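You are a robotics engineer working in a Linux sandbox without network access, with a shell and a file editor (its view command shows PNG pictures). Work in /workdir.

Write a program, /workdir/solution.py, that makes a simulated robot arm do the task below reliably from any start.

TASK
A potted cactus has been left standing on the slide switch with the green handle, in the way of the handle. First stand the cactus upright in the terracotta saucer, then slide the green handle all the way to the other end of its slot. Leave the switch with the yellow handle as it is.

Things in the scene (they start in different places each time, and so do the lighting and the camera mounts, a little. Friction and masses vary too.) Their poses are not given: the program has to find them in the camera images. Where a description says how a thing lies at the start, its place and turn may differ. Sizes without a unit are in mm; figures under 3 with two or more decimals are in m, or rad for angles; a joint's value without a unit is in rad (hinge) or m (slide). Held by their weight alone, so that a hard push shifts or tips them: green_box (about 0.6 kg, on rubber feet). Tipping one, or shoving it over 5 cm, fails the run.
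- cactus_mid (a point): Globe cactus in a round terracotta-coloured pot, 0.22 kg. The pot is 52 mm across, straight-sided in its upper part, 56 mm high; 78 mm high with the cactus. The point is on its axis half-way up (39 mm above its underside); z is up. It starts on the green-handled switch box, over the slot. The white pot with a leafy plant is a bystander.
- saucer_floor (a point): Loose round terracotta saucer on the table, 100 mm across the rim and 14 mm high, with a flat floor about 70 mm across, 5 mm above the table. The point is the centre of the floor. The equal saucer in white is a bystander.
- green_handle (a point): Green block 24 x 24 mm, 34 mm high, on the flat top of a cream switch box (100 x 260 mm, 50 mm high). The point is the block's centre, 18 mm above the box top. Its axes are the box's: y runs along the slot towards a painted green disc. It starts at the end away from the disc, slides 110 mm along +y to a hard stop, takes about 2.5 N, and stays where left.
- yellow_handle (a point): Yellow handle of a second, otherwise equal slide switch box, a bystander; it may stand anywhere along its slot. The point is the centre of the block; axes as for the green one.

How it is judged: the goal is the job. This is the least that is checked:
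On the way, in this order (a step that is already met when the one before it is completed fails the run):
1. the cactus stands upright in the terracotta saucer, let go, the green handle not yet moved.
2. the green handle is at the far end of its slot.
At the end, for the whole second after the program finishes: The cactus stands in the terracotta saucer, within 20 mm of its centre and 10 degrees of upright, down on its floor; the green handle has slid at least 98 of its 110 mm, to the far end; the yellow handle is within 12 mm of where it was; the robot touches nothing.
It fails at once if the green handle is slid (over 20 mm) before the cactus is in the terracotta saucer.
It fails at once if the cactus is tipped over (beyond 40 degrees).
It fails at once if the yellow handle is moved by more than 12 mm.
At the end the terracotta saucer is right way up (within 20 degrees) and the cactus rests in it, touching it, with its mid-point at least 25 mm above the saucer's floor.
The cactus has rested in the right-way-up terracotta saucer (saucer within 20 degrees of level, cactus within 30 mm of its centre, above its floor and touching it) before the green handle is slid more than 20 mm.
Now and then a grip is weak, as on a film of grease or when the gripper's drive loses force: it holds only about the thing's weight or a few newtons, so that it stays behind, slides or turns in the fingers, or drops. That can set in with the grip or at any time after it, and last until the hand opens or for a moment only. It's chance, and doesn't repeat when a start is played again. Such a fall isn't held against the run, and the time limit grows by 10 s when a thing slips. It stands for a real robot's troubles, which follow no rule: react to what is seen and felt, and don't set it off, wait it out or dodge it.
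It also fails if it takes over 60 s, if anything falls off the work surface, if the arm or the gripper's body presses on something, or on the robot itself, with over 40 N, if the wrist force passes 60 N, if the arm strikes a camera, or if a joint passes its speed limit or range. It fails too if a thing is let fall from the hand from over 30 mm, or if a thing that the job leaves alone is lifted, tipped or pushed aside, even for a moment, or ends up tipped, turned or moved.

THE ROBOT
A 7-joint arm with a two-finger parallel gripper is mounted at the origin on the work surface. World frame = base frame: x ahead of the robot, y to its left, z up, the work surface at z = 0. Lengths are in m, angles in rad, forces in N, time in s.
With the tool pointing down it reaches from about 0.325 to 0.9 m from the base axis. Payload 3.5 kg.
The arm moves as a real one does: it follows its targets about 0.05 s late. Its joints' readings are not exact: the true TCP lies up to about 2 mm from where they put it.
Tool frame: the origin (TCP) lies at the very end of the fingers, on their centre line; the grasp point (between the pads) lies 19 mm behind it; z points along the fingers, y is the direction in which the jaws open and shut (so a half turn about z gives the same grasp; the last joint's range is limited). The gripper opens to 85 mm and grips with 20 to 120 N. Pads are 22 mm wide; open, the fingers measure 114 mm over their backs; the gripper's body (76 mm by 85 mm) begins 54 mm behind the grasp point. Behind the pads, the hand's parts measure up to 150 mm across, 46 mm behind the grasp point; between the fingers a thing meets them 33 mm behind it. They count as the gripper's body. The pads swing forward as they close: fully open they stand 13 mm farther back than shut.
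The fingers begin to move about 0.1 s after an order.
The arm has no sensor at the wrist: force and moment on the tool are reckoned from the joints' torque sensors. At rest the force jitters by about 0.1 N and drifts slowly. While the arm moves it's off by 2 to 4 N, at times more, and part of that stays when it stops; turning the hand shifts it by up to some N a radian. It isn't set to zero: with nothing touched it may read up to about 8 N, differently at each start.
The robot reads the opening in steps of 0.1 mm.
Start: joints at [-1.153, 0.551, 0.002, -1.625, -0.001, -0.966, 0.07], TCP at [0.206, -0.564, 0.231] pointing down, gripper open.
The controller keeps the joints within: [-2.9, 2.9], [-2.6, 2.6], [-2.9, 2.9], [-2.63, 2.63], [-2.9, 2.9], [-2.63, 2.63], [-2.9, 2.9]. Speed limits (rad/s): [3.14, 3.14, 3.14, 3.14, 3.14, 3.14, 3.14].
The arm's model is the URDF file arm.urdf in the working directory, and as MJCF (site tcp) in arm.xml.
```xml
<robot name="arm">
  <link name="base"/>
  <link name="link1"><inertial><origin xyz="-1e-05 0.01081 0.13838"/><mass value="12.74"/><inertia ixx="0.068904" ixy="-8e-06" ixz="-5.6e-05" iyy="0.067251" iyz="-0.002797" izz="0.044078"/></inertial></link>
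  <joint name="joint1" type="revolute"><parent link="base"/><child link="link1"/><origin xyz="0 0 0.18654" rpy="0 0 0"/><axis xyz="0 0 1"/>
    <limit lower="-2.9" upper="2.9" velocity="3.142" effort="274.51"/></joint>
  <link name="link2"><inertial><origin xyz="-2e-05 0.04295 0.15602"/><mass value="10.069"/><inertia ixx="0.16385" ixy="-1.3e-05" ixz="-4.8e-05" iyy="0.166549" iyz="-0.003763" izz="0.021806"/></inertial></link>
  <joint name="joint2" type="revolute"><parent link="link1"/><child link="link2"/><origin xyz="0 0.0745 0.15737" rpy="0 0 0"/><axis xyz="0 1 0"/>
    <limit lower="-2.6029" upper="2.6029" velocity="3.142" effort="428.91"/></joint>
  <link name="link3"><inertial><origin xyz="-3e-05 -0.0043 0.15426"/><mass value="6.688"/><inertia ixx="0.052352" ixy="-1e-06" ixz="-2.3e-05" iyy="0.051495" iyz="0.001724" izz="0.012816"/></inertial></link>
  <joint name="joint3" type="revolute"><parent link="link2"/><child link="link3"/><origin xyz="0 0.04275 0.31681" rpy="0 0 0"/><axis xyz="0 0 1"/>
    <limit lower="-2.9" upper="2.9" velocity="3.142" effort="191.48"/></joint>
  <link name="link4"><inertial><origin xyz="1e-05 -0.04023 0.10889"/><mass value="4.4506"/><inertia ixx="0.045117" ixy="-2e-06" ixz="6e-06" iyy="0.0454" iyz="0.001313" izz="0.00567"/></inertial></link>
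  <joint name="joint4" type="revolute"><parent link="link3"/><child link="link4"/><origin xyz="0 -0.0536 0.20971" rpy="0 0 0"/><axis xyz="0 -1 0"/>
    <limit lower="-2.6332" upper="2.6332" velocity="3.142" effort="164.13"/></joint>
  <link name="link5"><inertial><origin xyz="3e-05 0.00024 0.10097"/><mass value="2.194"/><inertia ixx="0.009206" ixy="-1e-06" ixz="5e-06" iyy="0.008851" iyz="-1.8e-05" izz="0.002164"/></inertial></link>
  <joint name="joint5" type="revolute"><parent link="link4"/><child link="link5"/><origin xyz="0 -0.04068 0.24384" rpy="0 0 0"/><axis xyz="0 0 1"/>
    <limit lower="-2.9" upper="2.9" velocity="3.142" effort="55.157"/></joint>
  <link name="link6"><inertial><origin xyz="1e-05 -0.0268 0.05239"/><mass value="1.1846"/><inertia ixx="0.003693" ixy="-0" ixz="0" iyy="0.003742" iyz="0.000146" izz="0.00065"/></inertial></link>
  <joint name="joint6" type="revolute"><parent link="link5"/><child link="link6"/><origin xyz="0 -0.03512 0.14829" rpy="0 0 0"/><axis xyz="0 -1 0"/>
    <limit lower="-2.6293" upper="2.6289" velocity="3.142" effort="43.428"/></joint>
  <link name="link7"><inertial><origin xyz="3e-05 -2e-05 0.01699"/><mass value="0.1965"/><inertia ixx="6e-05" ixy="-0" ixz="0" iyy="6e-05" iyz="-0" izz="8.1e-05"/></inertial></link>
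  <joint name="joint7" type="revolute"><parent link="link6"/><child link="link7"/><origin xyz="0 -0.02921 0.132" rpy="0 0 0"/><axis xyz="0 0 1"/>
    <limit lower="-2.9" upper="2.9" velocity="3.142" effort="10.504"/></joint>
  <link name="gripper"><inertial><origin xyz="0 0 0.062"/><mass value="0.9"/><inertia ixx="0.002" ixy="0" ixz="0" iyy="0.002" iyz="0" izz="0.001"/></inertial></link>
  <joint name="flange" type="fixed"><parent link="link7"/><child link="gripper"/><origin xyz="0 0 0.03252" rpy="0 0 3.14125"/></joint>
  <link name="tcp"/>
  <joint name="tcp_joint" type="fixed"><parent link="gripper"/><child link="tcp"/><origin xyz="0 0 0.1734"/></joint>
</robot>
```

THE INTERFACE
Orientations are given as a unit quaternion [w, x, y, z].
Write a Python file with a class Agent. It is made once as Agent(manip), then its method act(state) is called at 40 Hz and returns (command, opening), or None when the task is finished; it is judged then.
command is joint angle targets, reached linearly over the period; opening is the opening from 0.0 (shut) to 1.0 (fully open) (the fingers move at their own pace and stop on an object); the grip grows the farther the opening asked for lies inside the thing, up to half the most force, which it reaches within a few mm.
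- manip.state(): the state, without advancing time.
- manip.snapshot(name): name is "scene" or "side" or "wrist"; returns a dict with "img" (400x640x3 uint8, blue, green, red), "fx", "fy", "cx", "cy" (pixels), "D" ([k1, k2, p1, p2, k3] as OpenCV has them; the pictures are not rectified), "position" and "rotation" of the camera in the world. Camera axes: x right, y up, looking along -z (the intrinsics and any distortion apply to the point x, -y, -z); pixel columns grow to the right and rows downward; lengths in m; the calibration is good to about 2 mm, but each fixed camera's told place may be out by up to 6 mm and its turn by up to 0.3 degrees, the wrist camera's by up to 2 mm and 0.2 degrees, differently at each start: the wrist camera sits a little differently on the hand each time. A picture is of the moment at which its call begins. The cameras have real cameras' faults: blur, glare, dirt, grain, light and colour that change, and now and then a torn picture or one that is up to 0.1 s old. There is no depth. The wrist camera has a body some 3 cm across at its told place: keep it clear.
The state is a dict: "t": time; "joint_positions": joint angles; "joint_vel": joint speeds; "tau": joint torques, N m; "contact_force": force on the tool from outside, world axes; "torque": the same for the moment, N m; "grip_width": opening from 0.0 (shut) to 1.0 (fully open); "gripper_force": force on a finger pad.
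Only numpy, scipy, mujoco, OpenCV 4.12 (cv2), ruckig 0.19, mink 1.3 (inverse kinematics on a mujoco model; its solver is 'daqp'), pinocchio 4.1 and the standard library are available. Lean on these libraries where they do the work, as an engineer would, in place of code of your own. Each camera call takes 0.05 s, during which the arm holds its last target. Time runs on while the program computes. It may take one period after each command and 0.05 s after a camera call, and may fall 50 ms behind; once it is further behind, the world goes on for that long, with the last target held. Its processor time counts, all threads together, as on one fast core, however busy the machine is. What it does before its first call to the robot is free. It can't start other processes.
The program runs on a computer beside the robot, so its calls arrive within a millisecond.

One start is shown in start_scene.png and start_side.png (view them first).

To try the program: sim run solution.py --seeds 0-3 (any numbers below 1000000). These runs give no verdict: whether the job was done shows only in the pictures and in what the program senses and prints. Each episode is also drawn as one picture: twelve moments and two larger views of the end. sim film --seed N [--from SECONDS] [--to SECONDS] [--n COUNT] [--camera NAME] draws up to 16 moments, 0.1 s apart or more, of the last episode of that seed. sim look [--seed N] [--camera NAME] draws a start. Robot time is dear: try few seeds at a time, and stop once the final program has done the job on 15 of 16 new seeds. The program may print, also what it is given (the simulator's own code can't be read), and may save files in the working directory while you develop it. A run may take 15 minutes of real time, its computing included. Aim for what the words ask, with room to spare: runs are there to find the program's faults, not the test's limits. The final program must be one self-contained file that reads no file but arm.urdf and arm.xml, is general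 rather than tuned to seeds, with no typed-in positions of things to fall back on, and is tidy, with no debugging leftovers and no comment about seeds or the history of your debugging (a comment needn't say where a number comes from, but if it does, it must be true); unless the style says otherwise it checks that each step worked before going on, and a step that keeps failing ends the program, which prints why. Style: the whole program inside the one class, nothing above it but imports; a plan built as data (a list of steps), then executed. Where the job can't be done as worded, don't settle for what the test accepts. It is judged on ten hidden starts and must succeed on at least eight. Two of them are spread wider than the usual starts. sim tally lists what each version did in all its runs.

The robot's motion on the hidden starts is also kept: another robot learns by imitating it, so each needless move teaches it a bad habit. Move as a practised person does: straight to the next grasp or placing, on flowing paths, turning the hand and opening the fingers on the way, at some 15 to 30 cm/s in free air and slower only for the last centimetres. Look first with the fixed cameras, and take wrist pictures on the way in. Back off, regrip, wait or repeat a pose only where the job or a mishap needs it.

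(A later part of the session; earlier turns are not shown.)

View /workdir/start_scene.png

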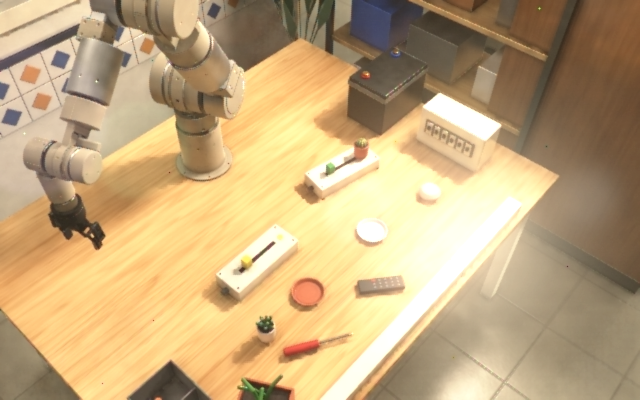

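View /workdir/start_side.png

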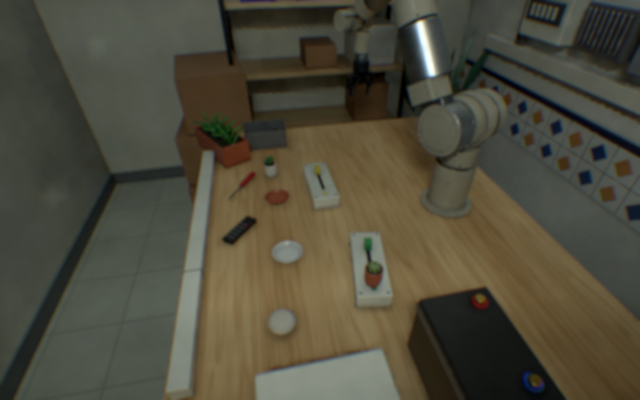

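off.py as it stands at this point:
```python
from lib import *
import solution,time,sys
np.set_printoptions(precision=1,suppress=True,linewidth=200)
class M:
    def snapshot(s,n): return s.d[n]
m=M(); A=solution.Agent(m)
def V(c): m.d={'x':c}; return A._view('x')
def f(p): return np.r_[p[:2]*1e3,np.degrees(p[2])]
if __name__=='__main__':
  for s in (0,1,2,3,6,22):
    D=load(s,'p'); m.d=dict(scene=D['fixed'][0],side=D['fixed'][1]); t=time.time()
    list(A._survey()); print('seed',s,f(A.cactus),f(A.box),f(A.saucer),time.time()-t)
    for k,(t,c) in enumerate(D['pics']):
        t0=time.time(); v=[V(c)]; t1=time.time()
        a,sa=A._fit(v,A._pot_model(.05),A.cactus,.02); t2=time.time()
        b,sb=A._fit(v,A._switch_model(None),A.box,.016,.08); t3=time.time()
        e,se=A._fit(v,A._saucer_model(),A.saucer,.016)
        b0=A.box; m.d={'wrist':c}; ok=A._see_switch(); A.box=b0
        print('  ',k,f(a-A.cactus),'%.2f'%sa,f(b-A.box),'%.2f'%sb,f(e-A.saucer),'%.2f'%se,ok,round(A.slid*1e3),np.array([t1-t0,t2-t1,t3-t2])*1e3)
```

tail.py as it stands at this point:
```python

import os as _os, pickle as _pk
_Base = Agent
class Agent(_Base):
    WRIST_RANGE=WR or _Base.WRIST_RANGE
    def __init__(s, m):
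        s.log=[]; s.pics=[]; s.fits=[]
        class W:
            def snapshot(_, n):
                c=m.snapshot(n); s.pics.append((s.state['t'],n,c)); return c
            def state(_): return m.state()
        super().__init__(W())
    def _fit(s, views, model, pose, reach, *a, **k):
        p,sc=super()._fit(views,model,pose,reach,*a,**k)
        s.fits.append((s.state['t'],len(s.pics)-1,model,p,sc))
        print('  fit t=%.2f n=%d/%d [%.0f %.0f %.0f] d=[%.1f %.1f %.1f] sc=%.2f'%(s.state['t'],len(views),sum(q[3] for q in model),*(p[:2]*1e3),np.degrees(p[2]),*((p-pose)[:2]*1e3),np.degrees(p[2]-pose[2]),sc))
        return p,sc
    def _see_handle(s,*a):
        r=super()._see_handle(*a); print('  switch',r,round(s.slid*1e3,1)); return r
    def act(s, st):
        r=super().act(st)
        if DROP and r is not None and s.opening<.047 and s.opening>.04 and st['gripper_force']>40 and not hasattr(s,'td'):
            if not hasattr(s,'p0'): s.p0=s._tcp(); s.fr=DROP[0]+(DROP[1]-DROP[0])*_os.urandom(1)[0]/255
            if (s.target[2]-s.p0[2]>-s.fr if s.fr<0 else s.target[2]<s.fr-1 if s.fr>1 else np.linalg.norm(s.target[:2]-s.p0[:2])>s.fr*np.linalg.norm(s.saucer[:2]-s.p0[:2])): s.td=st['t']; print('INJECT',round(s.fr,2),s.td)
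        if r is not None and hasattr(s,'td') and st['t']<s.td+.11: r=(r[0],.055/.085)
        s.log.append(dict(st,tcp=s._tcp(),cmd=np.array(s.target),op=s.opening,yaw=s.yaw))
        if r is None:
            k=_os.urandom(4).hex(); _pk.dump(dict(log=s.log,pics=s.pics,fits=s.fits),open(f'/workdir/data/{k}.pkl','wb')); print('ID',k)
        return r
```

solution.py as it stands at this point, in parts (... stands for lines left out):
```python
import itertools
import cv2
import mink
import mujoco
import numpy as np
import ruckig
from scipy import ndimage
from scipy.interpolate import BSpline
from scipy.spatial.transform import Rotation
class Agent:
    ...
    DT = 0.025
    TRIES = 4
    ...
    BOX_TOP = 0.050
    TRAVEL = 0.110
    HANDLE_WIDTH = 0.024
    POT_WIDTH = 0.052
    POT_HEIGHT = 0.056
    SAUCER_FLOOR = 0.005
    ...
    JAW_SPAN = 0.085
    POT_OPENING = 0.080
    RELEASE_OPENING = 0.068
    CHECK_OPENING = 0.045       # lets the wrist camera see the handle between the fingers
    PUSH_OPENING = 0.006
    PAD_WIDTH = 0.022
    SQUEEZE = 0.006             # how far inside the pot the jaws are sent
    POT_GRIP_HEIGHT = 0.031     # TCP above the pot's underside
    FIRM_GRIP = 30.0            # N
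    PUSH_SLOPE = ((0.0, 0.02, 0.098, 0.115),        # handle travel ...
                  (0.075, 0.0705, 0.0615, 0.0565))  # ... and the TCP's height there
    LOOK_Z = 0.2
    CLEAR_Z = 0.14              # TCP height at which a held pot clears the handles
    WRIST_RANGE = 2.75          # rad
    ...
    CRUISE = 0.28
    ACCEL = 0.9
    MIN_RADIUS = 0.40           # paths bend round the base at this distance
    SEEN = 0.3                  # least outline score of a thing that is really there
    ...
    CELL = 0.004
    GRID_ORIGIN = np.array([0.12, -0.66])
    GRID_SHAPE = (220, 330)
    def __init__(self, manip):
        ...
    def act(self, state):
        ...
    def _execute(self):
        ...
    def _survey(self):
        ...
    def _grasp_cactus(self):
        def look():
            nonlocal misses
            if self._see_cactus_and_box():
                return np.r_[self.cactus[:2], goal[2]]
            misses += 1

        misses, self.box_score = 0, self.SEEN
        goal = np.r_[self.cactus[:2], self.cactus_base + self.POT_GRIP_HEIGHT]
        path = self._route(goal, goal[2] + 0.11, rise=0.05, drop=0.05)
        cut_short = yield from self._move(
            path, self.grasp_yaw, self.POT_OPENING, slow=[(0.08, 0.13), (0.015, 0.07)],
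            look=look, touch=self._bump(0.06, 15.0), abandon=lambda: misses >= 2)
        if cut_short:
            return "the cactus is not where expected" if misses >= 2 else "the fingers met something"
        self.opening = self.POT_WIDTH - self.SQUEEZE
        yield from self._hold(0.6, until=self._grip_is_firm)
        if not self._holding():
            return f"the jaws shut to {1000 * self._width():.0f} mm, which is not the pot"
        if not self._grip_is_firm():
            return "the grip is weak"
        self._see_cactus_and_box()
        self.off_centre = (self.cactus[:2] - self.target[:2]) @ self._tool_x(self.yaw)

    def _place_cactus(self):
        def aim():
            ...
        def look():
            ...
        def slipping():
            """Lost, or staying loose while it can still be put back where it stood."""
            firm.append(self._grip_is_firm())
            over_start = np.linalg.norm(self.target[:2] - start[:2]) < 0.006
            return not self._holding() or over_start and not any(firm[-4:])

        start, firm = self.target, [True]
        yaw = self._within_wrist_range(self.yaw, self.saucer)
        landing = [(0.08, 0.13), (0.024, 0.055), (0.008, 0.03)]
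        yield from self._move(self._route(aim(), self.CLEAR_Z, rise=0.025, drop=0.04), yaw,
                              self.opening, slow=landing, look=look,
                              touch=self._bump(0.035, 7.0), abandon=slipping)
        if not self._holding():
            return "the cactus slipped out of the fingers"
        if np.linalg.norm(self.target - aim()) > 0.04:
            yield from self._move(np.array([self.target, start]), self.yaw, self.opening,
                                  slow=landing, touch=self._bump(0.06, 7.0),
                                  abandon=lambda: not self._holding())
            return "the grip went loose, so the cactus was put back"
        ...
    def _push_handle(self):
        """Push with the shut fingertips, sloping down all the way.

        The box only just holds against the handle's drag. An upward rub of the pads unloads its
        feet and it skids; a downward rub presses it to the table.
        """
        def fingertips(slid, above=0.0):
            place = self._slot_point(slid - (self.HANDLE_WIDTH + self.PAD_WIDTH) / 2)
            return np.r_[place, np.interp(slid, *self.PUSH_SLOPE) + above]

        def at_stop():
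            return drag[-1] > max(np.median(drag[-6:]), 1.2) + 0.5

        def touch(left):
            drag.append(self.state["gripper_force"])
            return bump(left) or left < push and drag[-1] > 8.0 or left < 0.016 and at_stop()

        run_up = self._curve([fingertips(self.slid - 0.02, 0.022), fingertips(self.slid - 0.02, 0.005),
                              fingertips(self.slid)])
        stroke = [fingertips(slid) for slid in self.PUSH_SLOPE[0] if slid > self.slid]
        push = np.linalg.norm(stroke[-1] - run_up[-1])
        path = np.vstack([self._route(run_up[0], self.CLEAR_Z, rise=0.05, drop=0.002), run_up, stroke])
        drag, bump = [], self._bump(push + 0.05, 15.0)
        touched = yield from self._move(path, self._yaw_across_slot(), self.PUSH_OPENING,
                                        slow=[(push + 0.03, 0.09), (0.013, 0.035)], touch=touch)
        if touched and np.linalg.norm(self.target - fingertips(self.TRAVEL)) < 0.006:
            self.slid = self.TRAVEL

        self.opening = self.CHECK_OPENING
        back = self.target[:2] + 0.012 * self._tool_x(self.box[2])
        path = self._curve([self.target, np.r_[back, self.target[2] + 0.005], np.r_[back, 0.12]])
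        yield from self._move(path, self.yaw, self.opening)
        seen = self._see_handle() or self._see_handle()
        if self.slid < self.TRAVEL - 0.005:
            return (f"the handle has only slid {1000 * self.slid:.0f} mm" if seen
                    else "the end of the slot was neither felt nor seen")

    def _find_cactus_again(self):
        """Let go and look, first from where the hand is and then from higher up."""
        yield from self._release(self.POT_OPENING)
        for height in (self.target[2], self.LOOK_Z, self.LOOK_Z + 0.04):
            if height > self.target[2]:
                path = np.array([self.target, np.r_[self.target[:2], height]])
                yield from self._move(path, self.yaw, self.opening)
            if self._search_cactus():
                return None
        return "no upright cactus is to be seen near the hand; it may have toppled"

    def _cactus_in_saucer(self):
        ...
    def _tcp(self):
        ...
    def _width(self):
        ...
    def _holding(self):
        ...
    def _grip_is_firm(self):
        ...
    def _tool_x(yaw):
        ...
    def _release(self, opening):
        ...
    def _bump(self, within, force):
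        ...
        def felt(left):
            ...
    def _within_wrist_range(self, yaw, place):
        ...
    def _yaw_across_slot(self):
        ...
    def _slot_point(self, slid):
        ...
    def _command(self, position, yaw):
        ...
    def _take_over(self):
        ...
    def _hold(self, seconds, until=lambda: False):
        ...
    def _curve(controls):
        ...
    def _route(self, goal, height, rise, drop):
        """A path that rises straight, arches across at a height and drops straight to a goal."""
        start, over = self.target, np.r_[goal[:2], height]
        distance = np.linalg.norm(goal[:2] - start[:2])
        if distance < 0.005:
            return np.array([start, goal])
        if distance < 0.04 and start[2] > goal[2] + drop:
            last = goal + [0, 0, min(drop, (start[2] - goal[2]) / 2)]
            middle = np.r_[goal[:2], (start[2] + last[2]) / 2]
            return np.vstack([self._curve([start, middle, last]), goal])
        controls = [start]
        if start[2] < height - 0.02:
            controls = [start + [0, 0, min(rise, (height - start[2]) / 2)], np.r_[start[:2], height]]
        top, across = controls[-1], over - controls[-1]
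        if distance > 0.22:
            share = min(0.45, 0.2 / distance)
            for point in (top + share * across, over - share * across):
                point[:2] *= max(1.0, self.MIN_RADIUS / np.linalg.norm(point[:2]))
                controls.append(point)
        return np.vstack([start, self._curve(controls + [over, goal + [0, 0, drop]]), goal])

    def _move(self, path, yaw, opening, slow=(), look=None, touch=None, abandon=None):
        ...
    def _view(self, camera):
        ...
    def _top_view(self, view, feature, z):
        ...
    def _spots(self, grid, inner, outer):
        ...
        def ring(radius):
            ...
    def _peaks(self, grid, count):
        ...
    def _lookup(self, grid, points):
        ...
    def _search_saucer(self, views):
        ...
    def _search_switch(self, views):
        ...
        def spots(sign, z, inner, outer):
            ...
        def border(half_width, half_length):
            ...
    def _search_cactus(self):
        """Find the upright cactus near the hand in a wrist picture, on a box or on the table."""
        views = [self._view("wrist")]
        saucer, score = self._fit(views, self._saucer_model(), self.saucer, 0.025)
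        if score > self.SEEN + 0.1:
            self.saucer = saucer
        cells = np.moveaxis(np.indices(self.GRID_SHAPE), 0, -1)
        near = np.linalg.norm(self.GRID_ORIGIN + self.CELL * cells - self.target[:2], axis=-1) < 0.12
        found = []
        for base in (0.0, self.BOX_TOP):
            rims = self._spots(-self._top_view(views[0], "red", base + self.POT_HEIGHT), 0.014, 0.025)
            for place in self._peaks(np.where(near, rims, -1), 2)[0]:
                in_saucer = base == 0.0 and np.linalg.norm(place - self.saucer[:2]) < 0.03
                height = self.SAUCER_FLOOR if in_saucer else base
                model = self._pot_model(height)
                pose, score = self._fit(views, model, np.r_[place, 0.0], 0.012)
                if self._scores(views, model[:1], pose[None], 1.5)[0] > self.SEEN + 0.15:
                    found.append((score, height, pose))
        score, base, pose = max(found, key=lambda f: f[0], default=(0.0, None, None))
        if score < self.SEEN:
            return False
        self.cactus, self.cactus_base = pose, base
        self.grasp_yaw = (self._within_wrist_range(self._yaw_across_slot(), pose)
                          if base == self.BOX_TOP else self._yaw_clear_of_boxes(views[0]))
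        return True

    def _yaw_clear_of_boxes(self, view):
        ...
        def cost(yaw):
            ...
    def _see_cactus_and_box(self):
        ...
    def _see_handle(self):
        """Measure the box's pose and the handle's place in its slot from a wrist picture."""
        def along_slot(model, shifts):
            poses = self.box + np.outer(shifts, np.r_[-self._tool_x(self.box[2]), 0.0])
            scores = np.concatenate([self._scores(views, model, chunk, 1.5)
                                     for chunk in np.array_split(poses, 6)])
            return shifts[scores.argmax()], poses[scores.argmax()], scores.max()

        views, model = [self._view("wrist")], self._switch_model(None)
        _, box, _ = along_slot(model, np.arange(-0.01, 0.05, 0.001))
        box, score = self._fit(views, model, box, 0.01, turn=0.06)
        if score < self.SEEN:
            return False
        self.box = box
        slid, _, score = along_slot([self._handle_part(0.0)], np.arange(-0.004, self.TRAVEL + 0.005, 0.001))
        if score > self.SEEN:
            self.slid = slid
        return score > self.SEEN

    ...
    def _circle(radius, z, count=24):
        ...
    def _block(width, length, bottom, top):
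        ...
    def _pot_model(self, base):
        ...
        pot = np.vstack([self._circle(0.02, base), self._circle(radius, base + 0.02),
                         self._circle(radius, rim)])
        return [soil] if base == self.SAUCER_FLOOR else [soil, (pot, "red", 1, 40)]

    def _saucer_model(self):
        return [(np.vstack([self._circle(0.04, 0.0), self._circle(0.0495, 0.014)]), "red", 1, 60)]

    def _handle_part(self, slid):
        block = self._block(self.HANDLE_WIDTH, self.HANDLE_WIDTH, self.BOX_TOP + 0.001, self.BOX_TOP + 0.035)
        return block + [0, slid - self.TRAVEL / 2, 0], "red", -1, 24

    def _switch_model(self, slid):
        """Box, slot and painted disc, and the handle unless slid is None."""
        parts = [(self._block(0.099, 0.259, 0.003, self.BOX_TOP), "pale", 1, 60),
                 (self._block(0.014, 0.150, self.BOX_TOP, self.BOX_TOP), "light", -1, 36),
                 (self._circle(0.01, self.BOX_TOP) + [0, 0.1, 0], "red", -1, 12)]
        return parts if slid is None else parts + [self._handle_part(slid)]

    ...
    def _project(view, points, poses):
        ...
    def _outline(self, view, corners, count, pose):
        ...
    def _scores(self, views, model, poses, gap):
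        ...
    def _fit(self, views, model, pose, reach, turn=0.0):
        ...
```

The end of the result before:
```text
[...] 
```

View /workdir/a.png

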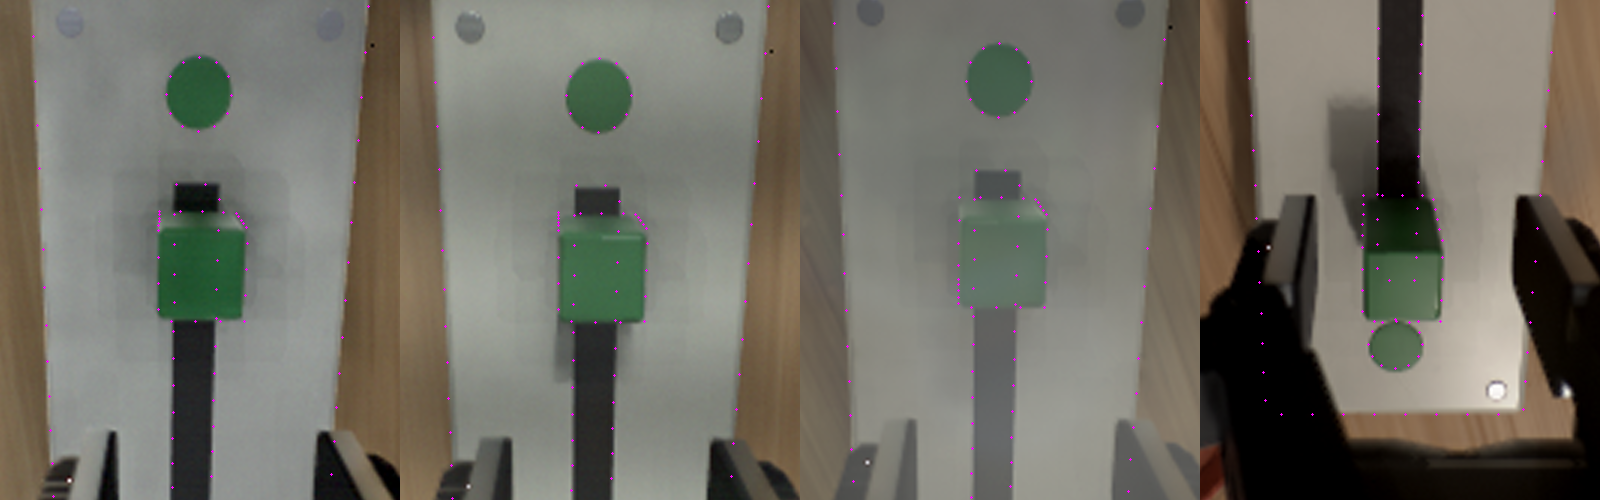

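```bash
cd /workdir; python - <<'E'
s=open('solution.py').read()
def sub(a,b,new):
    global s
    i=s.index(a); j=s.index(b,i); s=s[:i]+new+s[j:]
def rep(a,b):
    global s
    assert a in s,a
    s=s.replace(a,b)
sub("    def _handle_part","    def _switch_model",'''    def _handle_model(self, slid):
        """The block, and its top alone, as its glossy sides may mirror the box."""
        top, shift = self.BOX_TOP + 0.035, [0, slid - self.TRAVEL / 2, 0]
        return [(self._block(self.HANDLE_WIDTH, self.HANDLE_WIDTH, bottom, top) + shift, "red", -1, 16)
                for bottom in (self.BOX_TOP, top)]

''')
rep("[self._handle_part(slid)]","self._handle_model(slid)")
rep("""        slid, _, score = along_slot([self._handle_part(0.0)], np.arange(-0.004, self.TRAVEL + 0.005, 0.001))
        if score > self.SEEN:
            self.slid = slid
        return score > self.SEEN
""","""        slid, _, score = along_slot(self._handle_model(0.0), np.arange(0, self.TRAVEL + 0.004, 0.001))
        return slid if score > self.SEEN else None
""")
rep("""        if score < self.SEEN:
            return False
        self.box = box
""","""        if score < self.SEEN:
            return None
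        self.box = box
""")
rep('''"""Measure the box's pose and the handle's place in its slot from a wrist picture."""''','''"""How far the handle has slid, or None, from a wrist picture; also updates the box's pose."""''')
rep("""        if touched and np.linalg.norm(self.target - fingertips(self.TRAVEL)) < 0.006:
            self.slid = self.TRAVEL
""","""        felt_stop = touched and np.linalg.norm(self.target - fingertips(self.TRAVEL)) < 0.006
""")
sub("        seen = self._see_handle()","    def _find_cactus_again",'''        slid = self._see_handle()
        if slid is None:
            slid = self._see_handle()
        if slid is None:
            return None if felt_stop else "the end of the slot was neither felt nor seen"
        self.slid = slid
        if slid < self.TRAVEL - (0.007 if felt_stop else 0.003):
            return f"the handle has only slid {1000 * slid:.0f} mm"

''')
rep("path = self._route(goal, goal[2] + 0.11, rise=0.05, drop=0.05)","height = np.clip(self.target[2], self.CLEAR_Z, goal[2] + 0.11)\n        path = self._route(goal, height, rise=0.05, drop=0.05)")
rep("if distance < 0.005:","if distance < 0.01 and start[2] > goal[2] - 0.002 and not self._holding():")
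rep('"the grip went loose, so the cactus was put back"','"the grip went loose on lifting"')
open('solution.py','w').write(s)
E
sed -i "s/print('  switch',r,round(s.slid\*1e3,1))/print('  handle',r)/" tail.py
python - <<'E'
from off import *
for s in list(range(0,14))+[15,16,18,19,20,21,22]:
    D=load(s,'r'); t,k,model,p,sc=D['fits'][-1]; m.d={'wrist':D['pics'][k][2]}; A.box=p
    r=A._see_handle(); v=V(D['pics'][k][2]); print(s,r,'%.2f'%A._scores([v],A._handle_model(r or .11),A.box[None],1.5)[0],end=' | ')
E
cat solution.py
```

```text
0 0.109 0.49 | 1 0.109 0.61 | 2 0.108 0.41 | 3 0.109 0.60 | 4 0.108 0.55 | 5 0.109 0.55 | 6 0.11 0.57 | 7 0.109 0.54 | 8 0.109 0.53 | 9 0.109 0.54 | 10 0.108 0.54 | 11 0.108 0.58 | 12 0.109 0.63 | 13 0.109 0.60 | 15 0.11 0.54 | 16 0.109 0.61 | 18 0.11 0.45 | 19 0.109 0.62 | 20 0.11 0.66 | 21 0.109 0.53 | 22 0.109 0.56 | import itertools

import cv2
import mink
import mujoco
import numpy as np
import ruckig
from scipy import ndimage
from scipy.interpolate import BSpline
from scipy.spatial.transform import Rotation


class Agent:
    """Stands the cactus in the terracotta saucer, then slides the green handle to its far end.

    The fixed cameras find the things; wrist pictures taken on the way in refine them.
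    A pose is (x, y, yaw). The hand always points down; at hand yaw = box yaw its jaws lie
    across the slot. Steps are generators that yield one command per control period.
    """

    DT = 0.025
    TRIES = 4

    # The things (m).
    BOX_TOP = 0.050
    TRAVEL = 0.110
    HANDLE_WIDTH = 0.024
    POT_WIDTH = 0.052
    POT_HEIGHT = 0.056
    SAUCER_FLOOR = 0.005

    # The hand (m).
    JAW_SPAN = 0.085
    POT_OPENING = 0.080
    RELEASE_OPENING = 0.068
    CHECK_OPENING = 0.045       # lets the wrist camera see the handle between the fingers
    PUSH_OPENING = 0.006
    PAD_WIDTH = 0.022
    SQUEEZE = 0.006             # how far inside the pot the jaws are sent
    POT_GRIP_HEIGHT = 0.031     # TCP above the pot's underside
    FIRM_GRIP = 30.0            # N
    PUSH_SLOPE = ((0.0, 0.02, 0.098, 0.115),        # handle travel ...
                  (0.075, 0.0705, 0.0615, 0.0565))  # ... and the TCP's height there
    LOOK_Z = 0.2
    CLEAR_Z = 0.14              # TCP height at which a held pot clears the handles
    WRIST_RANGE = 2.75          # rad

    # Motion (m, s).
    CRUISE = 0.28
    ACCEL = 0.9
    MIN_RADIUS = 0.40           # paths bend round the base at this distance

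    SEEN = 0.3                  # least outline score of a thing that is really there

    # Top-view grid for the search in the fixed cameras.
    CELL = 0.004
    GRID_ORIGIN = np.array([0.12, -0.66])
    GRID_SHAPE = (220, 330)

    def __init__(self, manip):
        cv2.setNumThreads(1)
        self.manip = manip
        model = mujoco.MjModel.from_xml_path("arm.xml")
        self.commanded = mink.Configuration(model)
        self.measured = mink.Configuration(model)
        self.reach = mink.FrameTask("tcp", "site", position_cost=1.0, orientation_cost=0.5)
        self.elbow = mink.PostureTask(model, cost=[0, 0, 0.02, 0, 0, 0, 0])
        self.elbow.set_target(np.zeros(7))
        self.limits = [mink.ConfigurationLimit(model, min_distance_from_limits=0.04),
                       mink.VelocityLimit(model, {f"joint{n}": 2.3 for n in range(1, 8)})]

        self.state = None
        self.target = None          # commanded TCP position
        self.yaw = None             # commanded hand yaw
        self.opening = self.JAW_SPAN
        self.cactus = self.saucer = self.box = None
        self.cactus_base = self.BOX_TOP     # height of the pot's underside
        self.box_score = self.SEEN          # of the best wrist picture of the box so far
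        self.grasp_yaw = None
        self.off_centre = 0.0               # of the held pot, along the tool's x axis
        self.slid = 0.0                     # how far the handle is along its slot

        # "do" returns None if the step worked, or else what went wrong. After a failure
        # "recover" is run and the plan goes on from "resume". "skip" tells if there is no need.
        self.plan = [
            dict(name="survey", do=self._survey),
            dict(name="grasp cactus", do=self._grasp_cactus, skip=self._cactus_in_saucer,
                 recover=self._find_cactus_again),
            dict(name="place cactus", do=self._place_cactus, skip=self._cactus_in_saucer,
                 recover=self._find_cactus_again, resume="grasp cactus"),
            dict(name="push handle", do=self._push_handle),
        ]
        self.commands = self._execute()

    def act(self, state):
        self.state = state
        self.measured.update(state["joint_positions"])
        return next(self.commands, None)

    def _execute(self):
        names = [step["name"] for step in self.plan]
        failures = dict.fromkeys(names, 0)
        index = 0
        while index < len(self.plan):
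            step, name = self.plan[index], names[index]
            needless = "skip" in step and step["skip"]()
            problem = None if needless else (yield from step["do"]())
            if problem is None:
                index += 1
                continue
            failures[name] += 1
            print(f"{self.state['t']:.1f} s, {name}: {problem}")
            dead_end = (yield from step["recover"]()) if "recover" in step else None
            if dead_end or failures[name] >= self.TRIES:
                print(f"Giving up on '{name}': {dead_end or problem}")
                return
            index = names.index(step.get("resume", name))
        print(f"Done after {self.state['t']:.1f} s")

    # ------------------------------------------------------------------ steps

    def _survey(self):
        views = [self._view("scene"), self._view("side")]
        self._take_over()
        cactus, box, box_score = self._search_switch(views)
        saucer, saucer_score = self._search_saucer(views)
        if box_score < 1.5 or saucer_score < 0.4:
            yield from self._hold(0.2)
            return "the cactus on its switch, or the saucer, is not to be seen"
        self.cactus, _ = self._fit(views, self._pot_model(self.BOX_TOP), cactus, 0.012)
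        self.box, _ = self._fit(views, self._switch_model(0.0), box, 0.012, turn=0.1)
        self.saucer, _ = self._fit(views, self._saucer_model(), saucer, 0.012)
        self.grasp_yaw = self._yaw_across_slot()

    def _grasp_cactus(self):
        def look():
            nonlocal misses
            if self._see_cactus_and_box():
                return np.r_[self.cactus[:2], goal[2]]
            misses += 1

        misses, self.box_score = 0, self.SEEN
        goal = np.r_[self.cactus[:2], self.cactus_base + self.POT_GRIP_HEIGHT]
        height = np.clip(self.target[2], self.CLEAR_Z, goal[2] + 0.11)
        path = self._route(goal, height, rise=0.05, drop=0.05)
        cut_short = yield from self._move(
            path, self.grasp_yaw, self.POT_OPENING, slow=[(0.08, 0.13), (0.015, 0.07)],
            look=look, touch=self._bump(0.06, 15.0), abandon=lambda: misses >= 2)
        if cut_short:
            return "the cactus is not where expected" if misses >= 2 else "the fingers met something"
        self.opening = self.POT_WIDTH - self.SQUEEZE
        yield from self._hold(0.6, until=self._grip_is_firm)
        if not self._holding():
            return f"the jaws shut to {1000 * self._width():.0f} mm, which is not the pot"
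        if not self._grip_is_firm():
            return "the grip is weak"
        self._see_cactus_and_box()
        self.off_centre = (self.cactus[:2] - self.target[:2]) @ self._tool_x(self.yaw)

    def _place_cactus(self):
        def aim():
            place = self.saucer[:2] - self.off_centre * self._tool_x(yaw)
            return np.r_[place, self.SAUCER_FLOOR + self.POT_GRIP_HEIGHT - 0.004]

        def look():
            pose, score = self._fit([self._view("wrist")], self._saucer_model(), self.saucer, 0.016)
            if score > self.SEEN:
                self.saucer = pose
                return aim()

        def slipping():
            """Lost, or staying loose while it can still be put back where it stood."""
            firm.append(self._grip_is_firm())
            over_start = np.linalg.norm(self.target[:2] - start[:2]) < 0.006
            return not self._holding() or over_start and not any(firm[-4:])

        start, firm = self.target, [True]
        yaw = self._within_wrist_range(self.yaw, self.saucer)
        landing = [(0.08, 0.13), (0.024, 0.055), (0.008, 0.03)]
        yield from self._move(self._route(aim(), self.CLEAR_Z, rise=0.025, drop=0.04), yaw,
                              self.opening, slow=landing, look=look,
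                              touch=self._bump(0.035, 7.0), abandon=slipping)
        if not self._holding():
            return "the cactus slipped out of the fingers"
        if np.linalg.norm(self.target - aim()) > 0.04:
            yield from self._move(np.array([self.target, start]), self.yaw, self.opening,
                                  slow=landing, touch=self._bump(0.06, 7.0),
                                  abandon=lambda: not self._holding())
            return "the grip went loose on lifting"

        yield from self._release(self.RELEASE_OPENING)
        for _ in range(2):
            pose, score = self._fit([self._view("wrist")], self._pot_model(self.SAUCER_FLOOR),
                                    self.saucer, 0.02)
            if score > self.SEEN:
                self.cactus, self.cactus_base = pose, self.SAUCER_FLOOR
                break
        if not self._cactus_in_saucer():
            return "the cactus is not standing in the middle of the saucer"

    def _push_handle(self):
        """Push with the shut fingertips, sloping down all the way.

        The box only just holds against the handle's drag. An upward rub of the pads unloads its
        feet and it skids; a downward rub presses it to the table.
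        """
        def fingertips(slid, above=0.0):
            place = self._slot_point(slid - (self.HANDLE_WIDTH + self.PAD_WIDTH) / 2)
            return np.r_[place, np.interp(slid, *self.PUSH_SLOPE) + above]

        def at_stop():
            return drag[-1] > max(np.median(drag[-6:]), 1.2) + 0.5

        def touch(left):
            drag.append(self.state["gripper_force"])
            return bump(left) or left < push and drag[-1] > 8.0 or left < 0.016 and at_stop()

        run_up = self._curve([fingertips(self.slid - 0.02, 0.022), fingertips(self.slid - 0.02, 0.005),
                              fingertips(self.slid)])
        stroke = [fingertips(slid) for slid in self.PUSH_SLOPE[0] if slid > self.slid]
        push = np.linalg.norm(stroke[-1] - run_up[-1])
        path = np.vstack([self._route(run_up[0], self.CLEAR_Z, rise=0.05, drop=0.002), run_up, stroke])
        drag, bump = [], self._bump(push + 0.05, 15.0)
        touched = yield from self._move(path, self._yaw_across_slot(), self.PUSH_OPENING,
                                        slow=[(push + 0.03, 0.09), (0.013, 0.035)], touch=touch)
        felt_stop = touched and np.linalg.norm(self.target - fingertips(self.TRAVEL)) < 0.006

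        self.opening = self.CHECK_OPENING
        back = self.target[:2] + 0.012 * self._tool_x(self.box[2])
        path = self._curve([self.target, np.r_[back, self.target[2] + 0.005], np.r_[back, 0.12]])
        yield from self._move(path, self.yaw, self.opening)
        slid = self._see_handle()
        if slid is None:
            slid = self._see_handle()
        if slid is None:
            return None if felt_stop else "the end of the slot was neither felt nor seen"
        self.slid = slid
        if slid < self.TRAVEL - (0.007 if felt_stop else 0.003):
            return f"the handle has only slid {1000 * slid:.0f} mm"

    def _find_cactus_again(self):
        """Let go and look, first from where the hand is and then from higher up."""
        yield from self._release(self.POT_OPENING)
        for height in (self.target[2], self.LOOK_Z, self.LOOK_Z + 0.04):
            if height > self.target[2]:
                path = np.array([self.target, np.r_[self.target[:2], height]])
                yield from self._move(path, self.yaw, self.opening)
            if self._search_cactus():
                return None
        return "no upright cactus is to be seen near the hand; it may have toppled"

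    def _cactus_in_saucer(self):
        return (self.cactus_base == self.SAUCER_FLOOR
                and np.linalg.norm(self.cactus[:2] - self.saucer[:2]) < 0.014)

    # ------------------------------------------------------------------ hand

    def _tcp(self):
        return self.measured.data.site_xpos[0].copy()

    def _width(self):
        return self.state["grip_width"] * self.JAW_SPAN

    def _holding(self):
        return abs(self._width() - self.POT_WIDTH) < 0.004

    def _grip_is_firm(self):
        return self.state["gripper_force"] > self.FIRM_GRIP

    @staticmethod
    def _tool_x(yaw):
        return np.array([np.sin(yaw), -np.cos(yaw)])

    def _release(self, opening):
        self.opening = opening
        yield from self._hold(0.8, until=lambda: self._width() > opening - 0.004)

    def _bump(self, within, force):
        """A test for a sudden upward force on the tool over the last stretch of a move."""
        history = []

        def felt(left):
            history.append(self.state["contact_force"][2])
            return left < within and len(history) > 8 and history[-1] - np.median(history[-9:-1]) > force
        return felt

    def _within_wrist_range(self, yaw, place):
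        """The hand yaw nearest to the given one that the last joint can take at a place."""
        centred = np.pi / 2 + np.arctan2(place[1], place[0]) + 0.09
        return np.clip(yaw, centred - self.WRIST_RANGE, centred + self.WRIST_RANGE)

    def _yaw_across_slot(self):
        """Jaws across the slot, by the smallest turn that the last joint allows all along it."""
        ends = [self._slot_point(0.0), self._slot_point(self.TRAVEL)]
        yaws = [yaw for yaw in self.box[2] + np.pi * np.arange(-2, 3)
                if all(self._within_wrist_range(yaw, end) == yaw for end in ends)]
        return min(yaws, key=lambda yaw: abs(yaw - self.yaw))

    def _slot_point(self, slid):
        x, y, yaw = self.box
        return np.array([x, y]) + (slid - self.TRAVEL / 2) * np.array([-np.sin(yaw), np.cos(yaw)])

    # ------------------------------------------------------------------ motion

    def _command(self, position, yaw):
        self.target, self.yaw = position, yaw
        down = mink.SO3.from_z_radians(yaw - np.pi / 2) @ mink.SO3.from_x_radians(np.pi)
        self.reach.set_target(mink.SE3.from_rotation_and_translation(down, position))
        for _ in range(2):
            rates = mink.solve_ik(self.commanded, [self.reach, self.elbow], self.DT / 2, "daqp",
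                                  damping=1e-4, limits=self.limits)
            self.commanded.integrate_inplace(rates, self.DT / 2)
        return self.commanded.q, self.opening / self.JAW_SPAN

    def _take_over(self):
        """Start commanding from where the arm now stands."""
        self.commanded.update(self.manip.state()["joint_positions"])
        axes = self.commanded.data.site_xmat[0].reshape(3, 3)
        self.target = self.commanded.data.site_xpos[0].copy()
        self.yaw = np.arctan2(axes[0, 0], -axes[1, 0])

    def _hold(self, seconds, until=lambda: False):
        for _ in range(round(seconds / self.DT)):
< truncated lines 324-376 >
        for left, limit in slow:
            speed[length - arc <= left] = np.minimum(speed, limit)[length - arc <= left]
        speed[[0, -1]] = 0.0
        ramp = 2 * self.ACCEL * arc
        squared = np.minimum.accumulate(speed ** 2 - ramp) + ramp
        squared = np.minimum.accumulate((squared + ramp)[::-1])[::-1] - ramp
        speed = np.sqrt(np.maximum(squared, 0))
        times = np.r_[0, np.cumsum(2 * np.diff(arc) / (speed[1:] + speed[:-1]))]
        ticks = np.arange(-2 * self.DT, times[-1] + 3 * self.DT, self.DT)
        progress = ndimage.uniform_filter1d(np.interp(ticks, times, arc), 5, mode="nearest")

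        # What the wrist camera finds is blended in as a smoothly growing offset.
        otg = ruckig.Ruckig(3, self.DT)
        offset, out = ruckig.InputParameter(3), ruckig.OutputParameter(3)
        offset.max_velocity, offset.max_acceleration, offset.max_jerk = [0.08] * 3, [0.6] * 3, [8.0] * 3
        settled, look_from, velocity = True, 0.07, np.zeros(3)
        until_settled = itertools.takewhile(lambda _: not settled, itertools.repeat(length))
        for s in itertools.chain(progress[1:], until_settled):
            left = length - s
            if touch and touch(left):
                self.target = self._tcp()
                return True
            if abandon and abandon():
                for share in (0.7, 0.4, 0.1):
                    yield self._command(self.target + share * velocity * self.DT, self.yaw)
                return True
            if look and 0.03 < left < look_from:
                better, look_from = look(), left - 0.012
                if better is not None:
                    offset.target_position, look = better - path[-1], None
            if np.interp(s, arc, level) > 0.2:
                self.opening = opening
            settled = otg.update(offset, out) != ruckig.Result.Working
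            out.pass_to_input(offset)
            position = np.array([np.interp(s, arc, axis) for axis in path.T]) + out.new_position
            velocity = (position - self.target) / self.DT
            yield self._command(position, np.interp(s, arc, yaws))
        return False

    # ------------------------------------------------------------------ pictures

    def _view(self, camera):
        """A rectified picture as three lighting-tolerant maps, with its projection matrix."""
        shot = self.manip.snapshot(camera)
        lens = np.array([[shot["fx"], 0, shot["cx"]], [0, shot["fy"], shot["cy"]], [0, 0, 1]])
        image = cv2.undistort(shot["img"], lens, shot["D"]) if np.any(shot["D"]) else shot["img"]
        axes = Rotation.from_quat(np.roll(shot["rotation"], -1)).as_matrix() * [1, -1, -1]
        blue, green, red = cv2.split(cv2.GaussianBlur(image.astype(np.float32), (0, 0), 0.8) + 6)
        return dict(projection=lens @ np.c_[axes.T, -axes.T @ shot["position"]],
                    red=(red - green) / (red + green),
                    pale=(blue - red) / (blue + red),
                    light=0.25 * np.log(blue + green + red))

    def _top_view(self, view, feature, z):
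        """A feature map resampled on the grid, as if all of it lay at height z."""
        (x, y), cell = self.GRID_ORIGIN, self.CELL
        warp = view["projection"] @ np.array([[0, cell, x], [cell, 0, y], [0, 0, z], [0, 0, 1]])
        return cv2.warpPerspective(view[feature], warp, self.GRID_SHAPE[::-1],
                                   flags=cv2.INTER_LINEAR | cv2.WARP_INVERSE_MAP,
                                   borderMode=cv2.BORDER_REPLICATE)

    def _spots(self, grid, inner, outer):
        """How far a circle of radius inner stands out from one of radius outer, all the way round."""
        grid = cv2.GaussianBlur(grid, (0, 0), 1.0)

        def ring(radius):
            steps = np.rint(self._circle(radius, 0, 12)[:, :2] / self.CELL).astype(int)
            return np.array([np.roll(grid, step, (0, 1)) for step in steps])
        contrast = np.tanh((ring(inner) - ring(outer)) / 0.12)
        return contrast.mean(0) - 0.5 * contrast.std(0)

    def _peaks(self, grid, count):
        cells = np.argwhere(grid == cv2.dilate(grid, np.ones((9, 9))))
        cells = cells[np.argsort(-grid[tuple(cells.T)])[:count]]
        return self.GRID_ORIGIN + self.CELL * cells, grid[tuple(cells.T)]

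    def _lookup(self, grid, points):
        cells = np.moveaxis((points - self.GRID_ORIGIN) / self.CELL, -1, 0)
        return ndimage.map_coordinates(grid, cells, order=0, mode="nearest")

    def _search_saucer(self, views):
        grid = np.mean([self._spots(self._top_view(v, "red", 0.01), 0.038, 0.062) for v in views], 0)
        (place,), (score,) = self._peaks(grid, 1)
        return np.r_[place, 0.0], score

    def _search_switch(self, views):
        """The best trio of a red pot, a green handle behind it and a pale box under both."""
        def spots(sign, z, inner, outer):
            return np.mean([self._spots(sign * self._top_view(v, "red", z), inner, outer)
                            for v in views], 0)

        pots, pot_scores = self._peaks(spots(1, self.BOX_TOP + 0.008, 0.008, 0.04), 8)
        yaws = np.radians(np.arange(-180, 180, 4))
        along = np.c_[-np.sin(yaws), np.cos(yaws)][:, None]
        handles = pots[:, None, None] - np.arange(0.05, 0.135, 0.008)[:, None] * along
        centres = handles + self.TRAVEL / 2 * along
        scores = pot_scores[:, None, None] + self._lookup(spots(-1, 0.07, 0.004, 0.028), handles)

        def border(half_width, half_length):
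            local = np.array([(x, y) for x in (-half_width, half_width) for y in np.linspace(-0.11, 0.11, 6)]
                             + [(x, y) for y in (-half_length, half_length) for x in (-0.03, 0, 0.03)])
            forward = along[..., None, :]
            return centres[..., None, :] + local[:, :1] * forward[..., ::-1] * [1, -1] + local[:, 1:] * forward

        inside, outside = border(0.034, 0.112), border(0.08, 0.16)
        for view in views:
            pale = cv2.GaussianBlur(self._top_view(view, "pale", 0.045), (0, 0), 1.0)
            contrast = self._lookup(pale, inside) - self._lookup(pale, outside)
            scores += 1.5 / len(views) * np.tanh(contrast / 0.12).mean(-1)
        best = np.unravel_index(scores.argmax(), scores.shape)
        return np.r_[pots[best[0]], 0.0], np.r_[centres[best], yaws[best[1]]], scores[best]

    def _search_cactus(self):
        """Find the upright cactus near the hand in a wrist picture, on a box or on the table."""
        views = [self._view("wrist")]
        saucer, score = self._fit(views, self._saucer_model(), self.saucer, 0.025)
        if score > self.SEEN + 0.1:
            self.saucer = saucer
        cells = np.moveaxis(np.indices(self.GRID_SHAPE), 0, -1)
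        near = np.linalg.norm(self.GRID_ORIGIN + self.CELL * cells - self.target[:2], axis=-1) < 0.12
        found = []
        for base in (0.0, self.BOX_TOP):
            rims = self._spots(-self._top_view(views[0], "red", base + self.POT_HEIGHT), 0.014, 0.025)
            for place in self._peaks(np.where(near, rims, -1), 2)[0]:
                in_saucer = base == 0.0 and np.linalg.norm(place - self.saucer[:2]) < 0.03
                height = self.SAUCER_FLOOR if in_saucer else base
                model = self._pot_model(height)
                pose, score = self._fit(views, model, np.r_[place, 0.0], 0.012)
                if self._scores(views, model[:1], pose[None], 1.5)[0] > self.SEEN + 0.15:
                    found.append((score, height, pose))
        score, base, pose = max(found, key=lambda f: f[0], default=(0.0, None, None))
        if score < self.SEEN:
            return False
        self.cactus, self.cactus_base = pose, base
        self.grasp_yaw = (self._within_wrist_range(self._yaw_across_slot(), pose)
                          if base == self.BOX_TOP else self._yaw_clear_of_boxes(views[0]))
        return True

    def _yaw_clear_of_boxes(self, view):
        """The hand yaw at the cactus that keeps the open fingers off anything pale."""
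        def cost(yaw):
            spots = np.array(list(itertools.product((-0.015, 0.015), (-0.065, -0.045, 0.045, 0.065))))
            fingers = self.cactus[:2] + spots @ [self._tool_x(yaw), self._tool_x(yaw + np.pi / 2)]
            return self._lookup(pale, fingers).mean() + 0.02 * abs(yaw - self.yaw)

        pale = self._top_view(view, "pale", self.BOX_TOP)
        turns = np.radians(np.arange(-90, 91, 15))
        return min(self._within_wrist_range(self.yaw + turns, self.cactus), key=cost)

    def _see_cactus_and_box(self):
        """Refine both poses from one wrist picture; tells whether the cactus was seen."""
        views = [self._view("wrist")]
        box, score = self._fit(views, self._switch_model(self.slid), self.box, 0.016, turn=0.06)
        if score > self.box_score:
            self.box, self.box_score = box, score
        cactus, score = self._fit(views, self._pot_model(self.cactus_base), self.cactus, 0.02)
        if score > self.SEEN:
            self.cactus = cactus
        return score > self.SEEN

    def _see_handle(self):
        """How far the handle has slid, or None, from a wrist picture; also updates the box's pose."""
        def along_slot(model, shifts):
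            poses = self.box + np.outer(shifts, np.r_[-self._tool_x(self.box[2]), 0.0])
            scores = np.concatenate([self._scores(views, model, chunk, 1.5)
                                     for chunk in np.array_split(poses, 6)])
            return shifts[scores.argmax()], poses[scores.argmax()], scores.max()

        views, model = [self._view("wrist")], self._switch_model(None)
        _, box, _ = along_slot(model, np.arange(-0.01, 0.05, 0.001))
        box, score = self._fit(views, model, box, 0.01, turn=0.06)
        if score < self.SEEN:
            return None
        self.box = box
        slid, _, score = along_slot(self._handle_model(0.0), np.arange(0, self.TRAVEL + 0.004, 0.001))
        return slid if score > self.SEEN else None

    # ------------------------------------------------------------------ outline fitting
    # A model is a list of convex parts: (corners, feature, +1 if higher inside or else -1, samples).

    @staticmethod
    def _circle(radius, z, count=24):
        angles = np.linspace(0, 2 * np.pi, count, endpoint=False)
        return np.c_[radius * np.cos(angles), radius * np.sin(angles), np.full(count, z)]

    @staticmethod
    def _block(width, length, bottom, top):
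        return np.array(list(itertools.product((-width / 2, width / 2), (-length / 2, length / 2),
                                               (bottom, top))))

    def _pot_model(self, base):
        """The soil inside the rim, and the pot's outside unless the equally red saucer is behind it."""
        radius, rim = self.POT_WIDTH / 2, base + self.POT_HEIGHT
        soil = (self._circle(0.0225, rim), "red", -1, 40)
        pot = np.vstack([self._circle(0.02, base), self._circle(radius, base + 0.02),
                         self._circle(radius, rim)])
        return [soil] if base == self.SAUCER_FLOOR else [soil, (pot, "red", 1, 40)]

    def _saucer_model(self):
        return [(np.vstack([self._circle(0.04, 0.0), self._circle(0.0495, 0.014)]), "red", 1, 60)]

    def _handle_model(self, slid):
        """The block, and its top alone, as its glossy sides may mirror the box."""
        top, shift = self.BOX_TOP + 0.035, [0, slid - self.TRAVEL / 2, 0]
        return [(self._block(self.HANDLE_WIDTH, self.HANDLE_WIDTH, bottom, top) + shift, "red", -1, 16)
                for bottom in (self.BOX_TOP, top)]

    def _switch_model(self, slid):
        """Box, slot and painted disc, and the handle unless slid is None."""
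        parts = [(self._block(0.099, 0.259, 0.003, self.BOX_TOP), "pale", 1, 60),
                 (self._block(0.014, 0.150, self.BOX_TOP, self.BOX_TOP), "light", -1, 36),
                 (self._circle(0.01, self.BOX_TOP) + [0, 0.1, 0], "red", -1, 12)]
        return parts if slid is None else parts + self._handle_model(slid)

    @staticmethod
    def _project(view, points, poses):
        """Pixels (pose, point, 2) of a model's points at many poses."""
        x, y, z = points.T
        px, py, pz, shift = view["projection"].T
        one = np.ones_like(x)
        terms = np.array([np.outer(one, px), np.outer(one, py),
                          np.outer(x, px) + np.outer(y, py), np.outer(x, py) - np.outer(y, px),
                          np.outer(z, pz) + shift], np.float32)
        weights = np.c_[poses[:, :2], np.cos(poses[:, 2]), np.sin(poses[:, 2]), np.ones(len(poses))]
        rays = np.tensordot(weights.astype(np.float32), terms, 1)
        return rays[..., :2] / np.maximum(rays[..., 2:], 1e-3)

    def _outline(self, view, corners, count, pose):
        """Points spread along a convex part's silhouette, and the picture's outward normals there."""
        pixels = self._project(view, corners, pose[None])[0]
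        hull = cv2.convexHull(pixels, returnPoints=False)[:, 0]
        hull = np.r_[hull, hull[0]]
        knots = np.r_[0, np.cumsum(np.linalg.norm(np.diff(corners[hull], axis=0), axis=1))]
        arc = (np.arange(count) + 0.5) / count * knots[-1]
        edges = np.diff(pixels[hull], axis=0)[np.searchsorted(knots, arc) - 1]
        normals = edges[:, ::-1] * np.float32([1, -1]) / np.linalg.norm(edges, axis=1, keepdims=True)
        return np.column_stack([np.interp(arc, knots, axis) for axis in corners[hull].T]), normals

    def _scores(self, views, model, poses, gap):
        """Mean contrast across the model's outlines, from -1 to 1, for each pose."""
        contrasts = []
        for view, (corners, feature, sign, count) in itertools.product(views, model):
            points, normals = self._outline(view, corners, count, poses[len(poses) // 2])
            pixels = self._project(view, points, poses)
            inside, outside = (cv2.remap(view[feature], pixels + side * gap * normals, None,
                                         cv2.INTER_LINEAR, borderValue=np.nan)
                               for side in (-1, 1))
            step = sign * (inside - outside)
            contrasts.append(step / (np.abs(step) + 0.06))
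        contrasts = np.hstack(contrasts)
        in_picture = np.isfinite(contrasts[len(poses) // 2]).sum()
        return np.nansum(contrasts, 1) / max(in_picture, 0.6 * contrasts.shape[1])

    def _fit(self, views, model, pose, reach, turn=0.0):
        """The pose near the given one at which the model's outlines fit best, and its score."""
        for span, steps, gap in ((1.0, 15, 2.0), (0.15, 7, 1.3)):
            shifts = np.linspace(-1, 1, steps) * span * reach
            turns = np.linspace(-1, 1, 7) * min(1, 2 * span) * turn if turn else [0.0]
            poses = pose + np.stack(np.meshgrid(shifts, shifts, turns), -1).reshape(-1, 3)
            scores = self._scores(views, model, poses, gap)
            pose = poses[scores.argmax()]
        return pose, scores.max()
```

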